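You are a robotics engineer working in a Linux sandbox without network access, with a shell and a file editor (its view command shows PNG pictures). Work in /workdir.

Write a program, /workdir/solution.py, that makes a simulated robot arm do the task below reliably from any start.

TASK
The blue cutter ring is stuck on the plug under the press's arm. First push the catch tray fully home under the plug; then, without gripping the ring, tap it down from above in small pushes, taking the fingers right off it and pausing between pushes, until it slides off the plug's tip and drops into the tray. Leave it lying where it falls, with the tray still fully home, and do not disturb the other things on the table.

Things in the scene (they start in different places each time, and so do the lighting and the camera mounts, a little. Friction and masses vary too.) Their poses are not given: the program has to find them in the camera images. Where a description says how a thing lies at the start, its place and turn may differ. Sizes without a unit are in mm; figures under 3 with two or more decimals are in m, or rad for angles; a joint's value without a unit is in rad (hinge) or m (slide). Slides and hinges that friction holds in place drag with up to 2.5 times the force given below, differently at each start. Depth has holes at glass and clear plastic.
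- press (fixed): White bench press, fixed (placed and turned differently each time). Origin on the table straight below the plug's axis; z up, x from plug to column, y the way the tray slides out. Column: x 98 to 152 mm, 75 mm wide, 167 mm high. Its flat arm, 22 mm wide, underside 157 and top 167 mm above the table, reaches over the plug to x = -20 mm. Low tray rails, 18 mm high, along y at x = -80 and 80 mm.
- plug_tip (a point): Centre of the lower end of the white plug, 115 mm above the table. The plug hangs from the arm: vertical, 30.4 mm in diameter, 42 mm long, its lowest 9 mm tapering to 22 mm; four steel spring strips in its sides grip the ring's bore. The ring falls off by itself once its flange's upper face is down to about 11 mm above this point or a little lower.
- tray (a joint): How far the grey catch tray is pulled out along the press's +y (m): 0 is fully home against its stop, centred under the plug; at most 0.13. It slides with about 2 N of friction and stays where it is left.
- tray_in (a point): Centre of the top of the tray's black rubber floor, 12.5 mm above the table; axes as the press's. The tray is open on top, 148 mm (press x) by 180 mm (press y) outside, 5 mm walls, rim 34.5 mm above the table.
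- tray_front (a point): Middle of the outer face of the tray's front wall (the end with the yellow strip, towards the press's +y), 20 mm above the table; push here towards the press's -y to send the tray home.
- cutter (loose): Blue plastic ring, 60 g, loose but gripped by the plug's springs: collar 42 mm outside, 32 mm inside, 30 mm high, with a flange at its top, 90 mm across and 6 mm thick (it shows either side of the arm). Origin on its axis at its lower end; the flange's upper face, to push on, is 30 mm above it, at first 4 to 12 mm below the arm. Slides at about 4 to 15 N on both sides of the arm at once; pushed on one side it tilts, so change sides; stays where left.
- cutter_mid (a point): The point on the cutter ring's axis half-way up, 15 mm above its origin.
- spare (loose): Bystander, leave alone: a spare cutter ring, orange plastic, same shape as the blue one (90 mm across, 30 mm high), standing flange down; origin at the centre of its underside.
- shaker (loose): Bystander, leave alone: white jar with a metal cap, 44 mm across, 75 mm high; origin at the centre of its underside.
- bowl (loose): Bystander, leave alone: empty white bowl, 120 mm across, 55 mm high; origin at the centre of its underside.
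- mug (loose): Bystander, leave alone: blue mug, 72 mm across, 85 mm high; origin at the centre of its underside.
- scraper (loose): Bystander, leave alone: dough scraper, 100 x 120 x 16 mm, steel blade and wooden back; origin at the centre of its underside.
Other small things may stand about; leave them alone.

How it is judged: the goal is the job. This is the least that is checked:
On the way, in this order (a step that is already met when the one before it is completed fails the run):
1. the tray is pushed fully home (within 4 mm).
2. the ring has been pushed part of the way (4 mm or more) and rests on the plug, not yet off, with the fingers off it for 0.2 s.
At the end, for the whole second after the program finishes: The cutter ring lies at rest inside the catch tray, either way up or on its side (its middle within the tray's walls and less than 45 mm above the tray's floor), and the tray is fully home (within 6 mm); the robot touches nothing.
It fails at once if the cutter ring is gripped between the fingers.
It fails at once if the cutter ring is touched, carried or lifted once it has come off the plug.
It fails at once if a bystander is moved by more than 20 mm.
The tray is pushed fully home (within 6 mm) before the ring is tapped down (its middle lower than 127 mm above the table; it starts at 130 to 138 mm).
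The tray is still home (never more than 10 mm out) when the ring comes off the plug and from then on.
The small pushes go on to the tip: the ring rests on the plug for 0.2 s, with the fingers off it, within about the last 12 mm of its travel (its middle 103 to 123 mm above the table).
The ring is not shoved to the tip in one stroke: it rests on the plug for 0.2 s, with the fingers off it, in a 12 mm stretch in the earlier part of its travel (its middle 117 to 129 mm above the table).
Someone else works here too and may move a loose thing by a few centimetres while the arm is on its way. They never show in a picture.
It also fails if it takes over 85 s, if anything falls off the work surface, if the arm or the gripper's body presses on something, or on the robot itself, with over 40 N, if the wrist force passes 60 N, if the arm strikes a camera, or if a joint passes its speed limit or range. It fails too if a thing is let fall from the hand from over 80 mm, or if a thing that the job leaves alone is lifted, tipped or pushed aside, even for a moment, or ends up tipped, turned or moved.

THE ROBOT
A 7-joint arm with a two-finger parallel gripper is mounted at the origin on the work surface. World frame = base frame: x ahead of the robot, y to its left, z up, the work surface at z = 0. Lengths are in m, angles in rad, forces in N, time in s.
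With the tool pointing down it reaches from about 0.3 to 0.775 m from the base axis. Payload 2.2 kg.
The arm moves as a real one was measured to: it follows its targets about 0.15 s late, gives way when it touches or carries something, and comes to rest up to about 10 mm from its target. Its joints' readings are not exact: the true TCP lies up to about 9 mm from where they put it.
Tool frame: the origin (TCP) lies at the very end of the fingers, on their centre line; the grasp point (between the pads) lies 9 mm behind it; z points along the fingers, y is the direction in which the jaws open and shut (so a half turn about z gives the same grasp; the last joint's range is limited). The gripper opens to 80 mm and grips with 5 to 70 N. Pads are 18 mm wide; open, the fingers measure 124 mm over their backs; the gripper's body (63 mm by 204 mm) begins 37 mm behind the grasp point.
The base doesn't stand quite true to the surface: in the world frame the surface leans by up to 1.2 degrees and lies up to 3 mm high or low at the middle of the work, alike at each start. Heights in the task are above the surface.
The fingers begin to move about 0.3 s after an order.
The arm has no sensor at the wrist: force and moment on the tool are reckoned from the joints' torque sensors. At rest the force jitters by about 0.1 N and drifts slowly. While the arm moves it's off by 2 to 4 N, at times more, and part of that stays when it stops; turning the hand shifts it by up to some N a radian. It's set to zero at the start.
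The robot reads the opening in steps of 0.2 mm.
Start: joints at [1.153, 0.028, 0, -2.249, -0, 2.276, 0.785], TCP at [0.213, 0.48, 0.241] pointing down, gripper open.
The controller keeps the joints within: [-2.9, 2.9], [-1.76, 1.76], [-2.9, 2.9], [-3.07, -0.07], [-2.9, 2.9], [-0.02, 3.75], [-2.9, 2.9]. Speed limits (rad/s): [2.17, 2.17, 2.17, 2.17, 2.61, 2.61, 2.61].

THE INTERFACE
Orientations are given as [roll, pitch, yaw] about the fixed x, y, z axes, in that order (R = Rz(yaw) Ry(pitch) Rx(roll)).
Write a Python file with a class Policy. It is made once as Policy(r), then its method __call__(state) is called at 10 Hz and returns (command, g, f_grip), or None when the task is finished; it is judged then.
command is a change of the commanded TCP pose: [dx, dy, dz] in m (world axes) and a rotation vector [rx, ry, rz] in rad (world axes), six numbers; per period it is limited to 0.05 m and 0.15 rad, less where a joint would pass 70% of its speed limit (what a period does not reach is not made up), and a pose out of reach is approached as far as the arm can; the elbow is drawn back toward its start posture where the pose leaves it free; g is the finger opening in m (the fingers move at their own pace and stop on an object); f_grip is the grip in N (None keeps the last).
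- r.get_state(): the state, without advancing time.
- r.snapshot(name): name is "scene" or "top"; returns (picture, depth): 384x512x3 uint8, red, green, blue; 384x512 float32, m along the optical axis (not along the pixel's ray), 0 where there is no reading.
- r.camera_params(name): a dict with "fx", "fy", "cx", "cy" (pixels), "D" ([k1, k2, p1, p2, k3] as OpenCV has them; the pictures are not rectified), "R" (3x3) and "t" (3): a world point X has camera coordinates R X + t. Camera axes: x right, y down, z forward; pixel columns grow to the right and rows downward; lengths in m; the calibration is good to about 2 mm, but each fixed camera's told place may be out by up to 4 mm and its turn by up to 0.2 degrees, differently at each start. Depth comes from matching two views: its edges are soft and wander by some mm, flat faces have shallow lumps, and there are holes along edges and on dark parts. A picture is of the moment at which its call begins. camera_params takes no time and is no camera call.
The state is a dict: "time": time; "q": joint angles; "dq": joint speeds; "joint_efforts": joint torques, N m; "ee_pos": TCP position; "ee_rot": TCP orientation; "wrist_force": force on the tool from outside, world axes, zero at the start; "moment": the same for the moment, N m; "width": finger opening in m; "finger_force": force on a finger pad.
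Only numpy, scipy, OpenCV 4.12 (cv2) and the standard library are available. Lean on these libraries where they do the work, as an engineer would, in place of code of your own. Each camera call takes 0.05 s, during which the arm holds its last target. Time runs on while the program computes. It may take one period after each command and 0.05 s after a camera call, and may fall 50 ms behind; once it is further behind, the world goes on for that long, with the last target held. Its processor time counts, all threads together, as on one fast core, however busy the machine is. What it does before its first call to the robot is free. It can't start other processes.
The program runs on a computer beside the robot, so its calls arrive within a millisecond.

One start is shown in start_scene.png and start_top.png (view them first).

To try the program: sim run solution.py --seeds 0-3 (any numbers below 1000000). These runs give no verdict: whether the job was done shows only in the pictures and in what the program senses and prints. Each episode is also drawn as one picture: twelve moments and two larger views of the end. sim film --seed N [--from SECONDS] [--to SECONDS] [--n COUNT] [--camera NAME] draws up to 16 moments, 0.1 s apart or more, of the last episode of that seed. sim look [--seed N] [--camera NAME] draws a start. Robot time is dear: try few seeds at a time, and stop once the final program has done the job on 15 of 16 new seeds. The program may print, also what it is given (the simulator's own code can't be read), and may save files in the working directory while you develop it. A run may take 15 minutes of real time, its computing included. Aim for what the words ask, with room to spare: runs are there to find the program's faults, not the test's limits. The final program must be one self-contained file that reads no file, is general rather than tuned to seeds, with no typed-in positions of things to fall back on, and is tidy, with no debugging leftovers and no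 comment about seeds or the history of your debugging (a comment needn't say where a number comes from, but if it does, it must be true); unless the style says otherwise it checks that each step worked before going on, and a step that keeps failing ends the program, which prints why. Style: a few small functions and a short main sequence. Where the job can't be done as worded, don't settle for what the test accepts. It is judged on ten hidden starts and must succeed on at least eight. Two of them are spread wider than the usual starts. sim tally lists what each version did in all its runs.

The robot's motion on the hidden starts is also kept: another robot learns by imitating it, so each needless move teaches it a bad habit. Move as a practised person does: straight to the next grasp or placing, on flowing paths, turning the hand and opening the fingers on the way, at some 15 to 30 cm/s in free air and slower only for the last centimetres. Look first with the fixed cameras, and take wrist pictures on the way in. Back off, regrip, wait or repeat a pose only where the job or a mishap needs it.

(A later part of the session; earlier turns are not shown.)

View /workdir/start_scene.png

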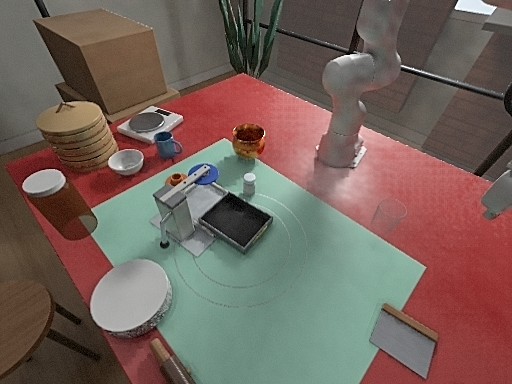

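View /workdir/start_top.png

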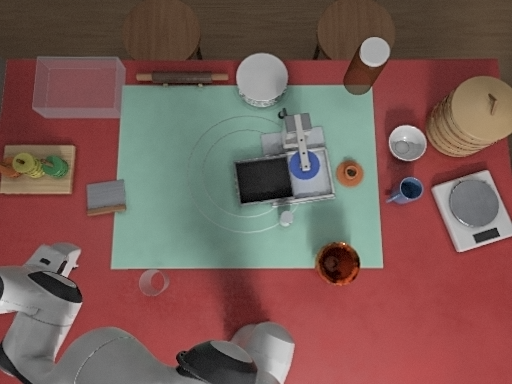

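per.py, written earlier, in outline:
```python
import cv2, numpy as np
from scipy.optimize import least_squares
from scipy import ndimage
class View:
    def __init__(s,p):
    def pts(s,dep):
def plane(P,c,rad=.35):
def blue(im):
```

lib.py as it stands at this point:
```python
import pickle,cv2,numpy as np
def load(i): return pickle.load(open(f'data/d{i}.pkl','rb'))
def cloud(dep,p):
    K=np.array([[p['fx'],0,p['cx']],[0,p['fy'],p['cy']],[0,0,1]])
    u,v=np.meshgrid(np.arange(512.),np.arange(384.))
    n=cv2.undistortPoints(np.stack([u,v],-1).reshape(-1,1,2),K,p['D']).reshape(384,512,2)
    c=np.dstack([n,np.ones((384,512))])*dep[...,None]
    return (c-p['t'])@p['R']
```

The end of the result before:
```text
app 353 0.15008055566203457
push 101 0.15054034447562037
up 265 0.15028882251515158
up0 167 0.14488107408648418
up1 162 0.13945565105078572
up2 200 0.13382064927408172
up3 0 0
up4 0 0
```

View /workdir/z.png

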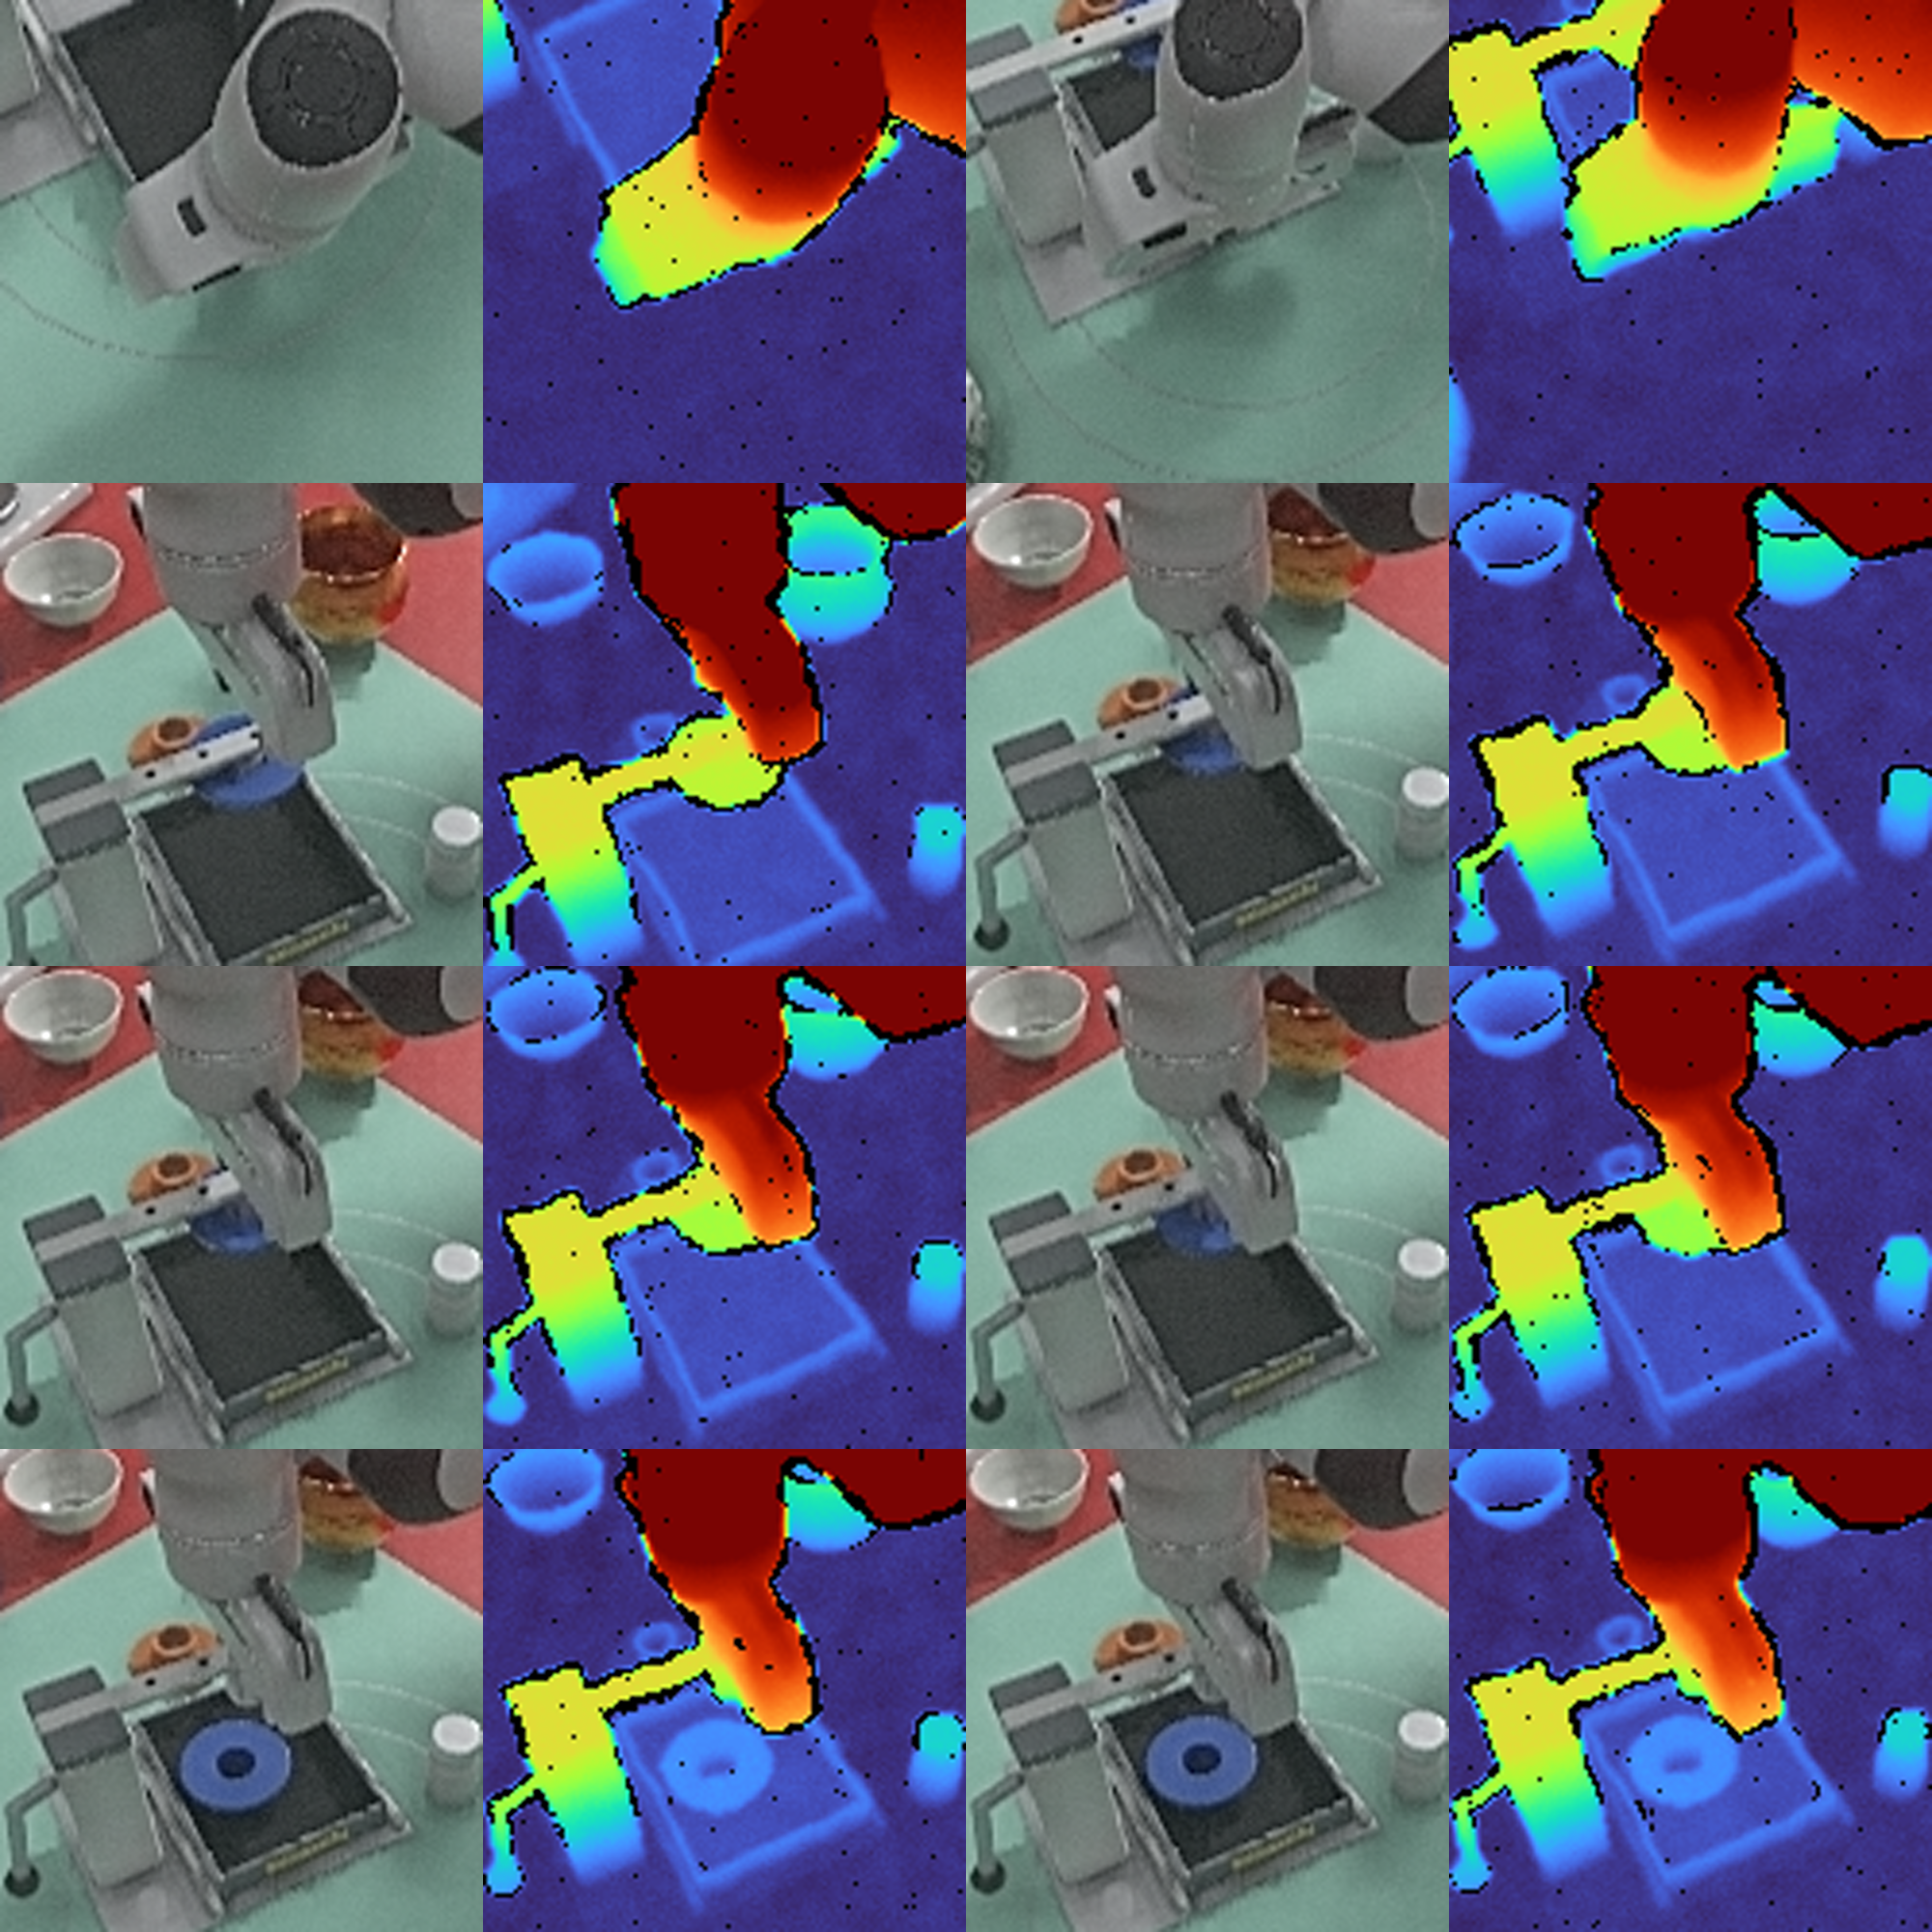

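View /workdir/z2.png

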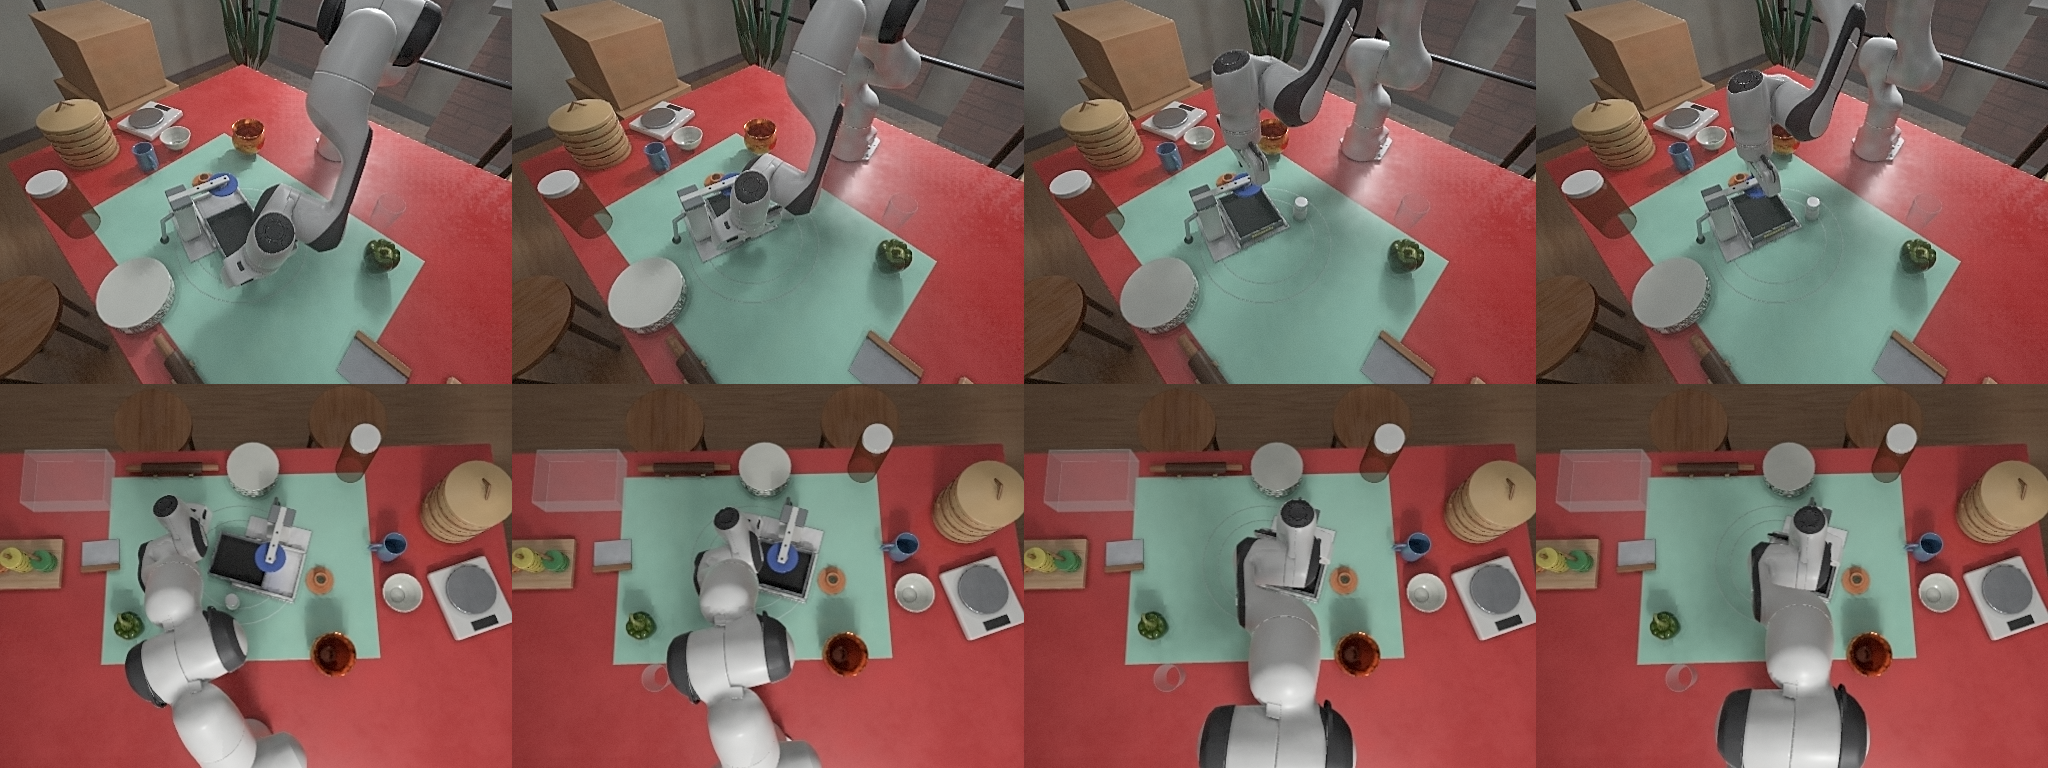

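```bash
cd /workdir; cat > v3.py <<'E'
import pickle,numpy as np,cv2
from per import *
from scipy.spatial.transform import Rotation as Rot
np.set_printoptions(precision=1,suppress=True,linewidth=200)
log,pics,info=pickle.load(open('data/exp1.pkl','rb'));o,F=info[:2]
Fr=Rot.from_matrix(F)
Rp=Fr*Rot.from_euler('x',-.22)*Rot.from_euler('xyz',[np.pi,0,np.pi/2]); Rt=Fr*Rot.from_euler('xyz',[np.pi,0,0])
for t,st,p in log[24:190:5]:
    print(t,st['time'],np.degrees((Fr.inv()*Rot.from_euler('xyz',st['ee_rot'])*(Rp if t in('app','push') else Rt).inv()*Fr).as_rotvec()),st['q'])
Vs=View(info[5]),View(info[6])
img=np.zeros((1600,2000,3),np.uint8)
cols=[(0,0,255),(0,255,0),(255,128,0),(0,255,255),(255,0,255),(255,255,255)]
for ci in (0,1):
  for k,pc in enumerate(pics[:6]):
    st=pc[1]; P=Vs[ci].pts(pc[2+ci][1]).reshape(-1,3)
    L=(P-st['ee_pos'])@Rot.from_euler('xyz',st['ee_rot']).as_matrix()
    L=L[(abs(L[:,0])<.07)&(abs(L[:,1])<.12)&(L[:,2]<-.04)&(L[:,2]>-.38)]*2000
    for x,y,z in L:
        img[int(ci*800+780+z),int(200+x)]=cols[k]; img[int(ci*800+780+z),int(650+y)]=cols[k]
        img[int(ci*800+780+z),int(950+np.hypot(x,y))]=cols[k]
        if -380<z<-270: img[int(ci*800+400+y),int(1400+x)]=cols[k]
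        if z>-230: img[int(ci*800+400+y),int(1800+x)]=cols[k]
for ci in (0,1):
  for z in range(0,400,50): cv2.line(img,(0,ci*800+780-2*z),(1250,ci*800+780-2*z),(60,60,60))
cv2.imwrite('z.png',cv2.dilate(img,np.ones((2,2))))
E
python3 v3.py
```

View /workdir/z.png

```text
app 2.9667 [ 0.1  0.9 -0.9] [ 0.5  0.7 -0.3 -1.8 -0.   2.4 -0.2]
app 3.4667 [-0.2  0.8  0.1] [ 0.5  0.7 -0.2 -1.8 -0.1  2.4 -0.2]
push 4.0667 [-0.5  0.9 -0.1] [ 0.5  0.7 -0.2 -1.8 -0.1  2.4 -0.2]
push 4.5667 [-0.4  0.4 -1. ] [ 0.4  0.7 -0.2 -1.8 -0.1  2.4 -0.2]
push 5.0667 [-0.4  0.4 -1.3] [ 0.4  0.7 -0.2 -1.9 -0.1  2.5 -0.2]
push 5.5667 [-0.3  0.5 -1.3] [ 0.3  0.7 -0.2 -2.  -0.1  2.5 -0.2]
push 6.0667 [-0.3  0.3 -1.2] [ 0.3  0.7 -0.2 -2.  -0.2  2.5 -0.2]
push 6.5667 [-0.3  0.4 -1.2] [ 0.3  0.7 -0.2 -2.  -0.2  2.5 -0.2]
push 7.0667 [-0.1  0.3 -1.1] [ 0.3  0.6 -0.2 -2.  -0.2  2.5 -0.2]
push 7.5667 [ 0.6  0.  -0.8] [ 0.3  0.6 -0.2 -2.  -0.2  2.6 -0.2]
up 8.1667 [-9.2  9.2 89. ] [ 0.2  0.6 -0.2 -2.  -0.2  2.6 -0.2]
up 8.6667 [-9.3  8.3 85.6] [ 0.2  0.6 -0.2 -2.  -0.2  2.6 -0.2]
up 9.1667 [-8.3  6.4 71.1] [ 0.3  0.5 -0.2 -2.  -0.1  2.4  0.1]
up 9.6667 [-6.3  4.6 49.9] [ 0.3  0.3 -0.2 -2.  -0.1  2.2  0.4]
up 10.1667 [-4.2  3.2 27.9] [ 0.3  0.2 -0.3 -2.1 -0.1  2.2  0.6]
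up 10.6667 [-2.3  2.5 10.4] [ 0.2  0.1 -0.3 -2.2 -0.   2.3  0.8]
up 11.1667 [-1.2  1.2  1.8] [ 0.1  0.1 -0.3 -2.3 -0.   2.4  0.9]
dn0 11.6667 [-0.9  1.1  1.1] [ 0.1  0.1 -0.2 -2.3 -0.   2.4  0.9]
dn0 12.2667 [-0.8  1.1  1.1] [ 0.1  0.1 -0.2 -2.3 -0.   2.4  0.9]
dn0 12.7667 [-0.8  1.1  1.1] [ 0.   0.2 -0.2 -2.3 -0.   2.4  0.9]
dn0 13.2667 [-0.8  1.1  1.1] [ 0.   0.2 -0.1 -2.3 -0.   2.5  0.9]
up0 13.7667 [-0.6  1.1  1. ] [-0.   0.2 -0.1 -2.3 -0.   2.5  0.9]
up0 14.2667 [-0.3  0.4  0.9] [-0.   0.2 -0.1 -2.3 -0.   2.5  0.9]
dn1 14.8667 [-0.1  0.1  0.8] [-0.   0.2 -0.1 -2.3 -0.   2.5  0.9]
dn1 15.3667 [-0.2  1.   0.8] [-0.   0.2 -0.1 -2.3 -0.   2.5  0.9]
dn1 15.8667 [-0.2  1.2  0.7] [-0.1  0.2 -0.1 -2.3 -0.   2.5  0.9]
up1 16.3667 [-0.   0.8  0.7] [-0.1  0.2 -0.1 -2.3 -0.   2.5  0.9]
dn2 16.8667 [0.2 0.1 0.6] [-0.1  0.2 -0.1 -2.3 -0.   2.5  0.9]
dn2 17.4667 [0.2 0.8 0.6] [-0.1  0.2 -0.1 -2.3 -0.   2.5  0.9]
dn2 17.9667 [0.1 1.2 0.6] [-0.1  0.2 -0.  -2.3 -0.   2.5  0.9]
up2 18.4667 [0.1 1.1 0.6] [-0.1  0.2 -0.  -2.3 -0.   2.5  0.9]
up2 18.9667 [0.4 0.1 0.5] [-0.1  0.2 -0.  -2.3 -0.   2.5  0.9]
dn3 19.5667 [0.3 0.5 0.5] [-0.1  0.2 -0.  -2.3 -0.   2.5  0.9]
dn3 20.0667 [0.2 1.2 0.5] [-0.1  0.2 -0.  -2.3 -0.   2.5  0.9]
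```

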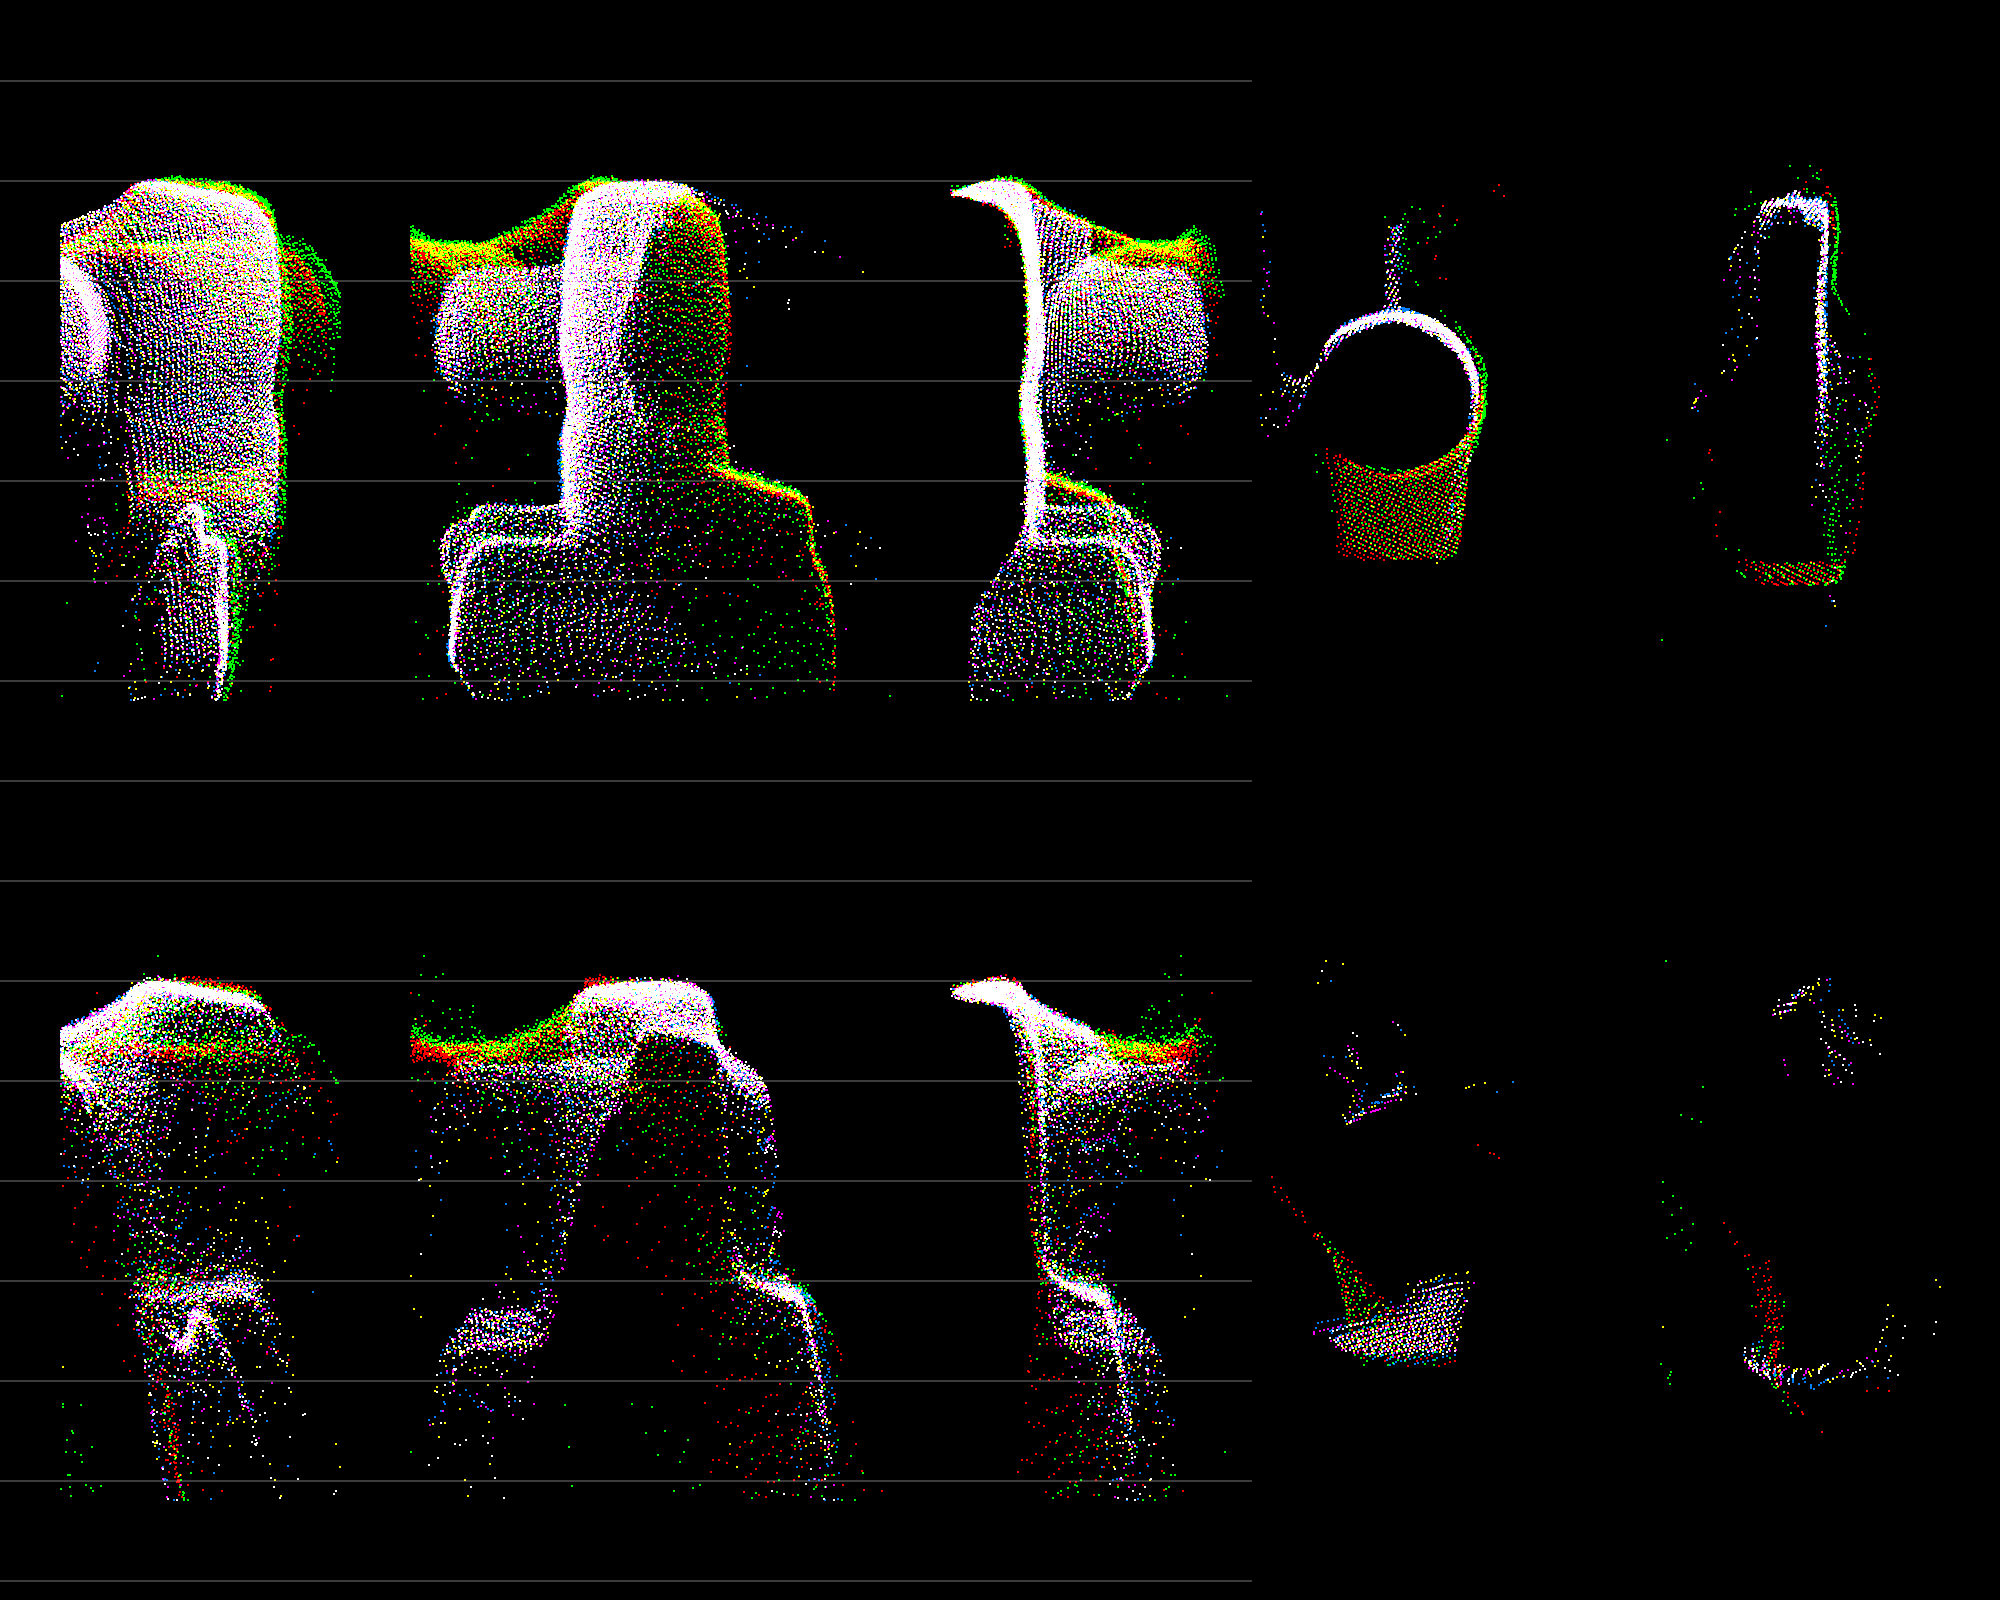

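```bash
cd /workdir; cat > v4.py <<'E'
import pickle,numpy as np,cv2
from per import *
from scipy.spatial.transform import Rotation as Rot
np.set_printoptions(precision=1,suppress=True,linewidth=200)
log,pics,info=pickle.load(open('data/exp1.pkl','rb'));o,F=info[4][1][:2]
print((o-info[0])@F*1e3, info[4][1][2])
V=View(info[5])
for pc in pics:
    st=pc[1]; P=V.pts(pc[2][1]).reshape(-1,3); R=Rot.from_euler('xyz',st['ee_rot']).as_matrix()
    L=(P-st['ee_pos'])@R
    out=[]
    for a,b in ((.165,.19),(.21,.25)):
        B=L[(np.hypot(L[:,0],L[:,1])<.058)&(L[:,2]<-a)&(L[:,2]>-b)]
        f=least_squares(lambda x:np.hypot(*(B[:,:2]-x[:2]).T)-x[2],[0,0,.042],loss='cauchy',f_scale=.001)
        out.append(f.x)
    C=L[(np.hypot(*(L[:,:2]-out[0][:2]).T)<.02)&(L[:,2]<-.27)&(L[:,2]>-.32)]
    M=(P-o)@F; s=(abs(M[:,0])<.055)&(M[:,1]>.06)&(M[:,1]<.25)&(M[:,2]>.018)&(M[:,2]<.045)
    print(pc[0],[x*1e3 for x in out],len(B),len(C),'%.1f'%(np.mean(C[:,2])*1e3),np.r_[out[0][:2],0]@R.T@F*1e3,(st['ee_pos']-o)@F*1e3, np.percentile(M[s,1],[50,75,90])*1e3 if s.any() else '')
print([((st['ee_pos']-o)@F*1e3) for t,st,p in log if t[:2]=='up' and t!='up'][::9])
from lib import load
for i in range(12):
    d=load(i); V=View(d['scene_p']); org,R=locate(V,*d['scene'][0])[:2]
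    for n in ('top','scene'):
        M=((View(d[n+'_p']).pts(d[n][0][1])-org)@R).reshape(-1,3)
        s=(M[:,1]>.075)&(M[:,1]<.31)&(M[:,2]>.045)&(M[:,2]<.2)&(abs(M[:,0])<.3)
        x=np.sort(M[s,0]); print(i,n,x[x<0][-4:]*1e3,x[x>0][:4]*1e3)
E
python3 v4.py
```

```text
[-2.8 -3.5  0.5] 0.1492182793366203
app [array([-2.4, -5.8, 43.1]), array([-0.4, -4. , 42.8])] 270 431 -295.1 [-5.9 -2.2  0.6] [ 26.  220.   21.5] [141.9 242.7 246.7]
push [array([-0.3, -5.6, 41.9]), array([-0.7, -6.6, 44.9])] 315 293 -296.0 [-5.6 -0.   0. ] [28.3 96.5 14.2] [109.9 112.9 115.4]
up [array([-3.9, -0.7, 41.6]), array([-2.9, -0.4, 43.5])] 960 221 -295.4 [-3.9  0.8  0.1] [ -0.9   2.4 190.3] [87.  89.4 90.2]
up0 [array([-4. ,  0.4, 42.1]), array([-3.9,  2. , 45.2])] 811 190 -295.2 [-4.  -0.3 -0. ] [  4.2   4.3 154.2] [87.7 90.  91. ]
up1 [array([-3.9,  0.3, 41.8]), array([-3.5,  0.5, 43.7])] 800 181 -295.1 [-3.9 -0.2 -0. ] [  4.1   5.1 148.2] [88.  89.5 90.4]
up2 [array([-4.3,  1.3, 42.6]), array([-4.5,  2.7, 45.9])] 761 179 -295.0 [-4.3 -1.2 -0. ] [  4.1   5.4 142.2] [87.6 89.  90.4]
up3 [array([-3.6, -0.4, 41. ]), array([-4. ,  1.1, 44.5])] 748 184 -295.2 [-3.6  0.5 -0. ] [  5.    5.7 136.3] [87.3 88.9 89.9]
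up4 [array([-4.6,  0.9, 42.5]), array([-3.6,  0.1, 43.4])] 729 171 -295.6 [-4.6 -0.8 -0. ] [  4.3   5.6 130.1] [87.9 89.3 90.3]
up5 [array([-3.8,  0.8, 41.7]), array([-3.4,  0. , 43.1])] 697 185 -295.6 [-3.8 -0.7  0. ] [  2.1   5.2 123.5] [87.5 89.2 90.6]
up6 [array([-4.8,  1.6, 43. ]), array([-4.4,  1.1, 44.2])] 698 185 -295.6 [-4.8 -1.4  0. ] [  0.3   4.7 121.1] [87.8 89.5 90.6]
[array([ -1.1,   2.6, 145.4]), array([ -1.6,   3.7, 139.2]), array([ -1.7,   4.2, 133.2]), array([ -1.7,   4.5, 125.5]), array([ -1.9,   4.5, 121.2]), array([ -1.1,   4.5, 121. ]), array([  0. ,   4.7, 120.8]), array([  0.3,   4.7, 121.1])]
0 top [-112.2 -110.4 -110.2 -107.5] [229.3 230.3 230.9 231. ]
0 scene [-118.6 -118.5 -117.6 -115.7] [225.6 225.8 226.1 226.2]
1 top [-132.2] []
1 scene [] []
2 top [-118.2 -116.3 -114.8 -110.2] [231.2 231.5 232.  232.2]
2 scene [-116.  -115.4 -114.9 -114.2] [229.9 230.9 230.9 230.9]
3 top [-113.2 -112.6 -112.  -109.3] []
3 scene [-110.8 -110.6 -109.9 -109.6] []
4 top [-105.1 -103.9 -103.1 -102.2] [169.2 170.4 171.2 171.3]
4 scene [-107.3 -106.7 -105.9 -105.8] [173.3 173.9 174.1 174.1]
5 top [-106.1 -105.6 -100.9 -100.8] [286.5]
5 scene [-102.3 -101.7 -101.7 -101.2] []
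6 top [-108.  -106.  -104.2 -103.6] [230.7 231.6 231.6 233.4]
6 scene [-102.4 -102.1 -101.9 -101. ] [234.6 235.4 236.  236.4]
7 top [-121.7 -121.2 -118.  -117.7] []
7 scene [-114.7 -114.  -113.6 -113.3] []
8 top [-119.6 -119.3 -119.2 -118.3] []
8 scene [-115.1 -114.2 -113.9 -113.1] []
9 top [-94.1 -93.8 -91.9 -91.8] [263.3 266.  272.3 275.3]
9 scene [-103.3 -103.3 -103.3 -103. ] [242.7 244.1 244.6 245.5]
10 top [-111.6 -110.7 -110.2 -107.7] [199.6 201.1 202.5 203. ]
10 scene [-109.2 -108.2 -107.9 -107.6] [201.6 202.5 202.5 202.5]
11 top [] [240.  240.1 240.3 240.8]
11 scene [] [243.5 243.9 243.9 244.2]
```

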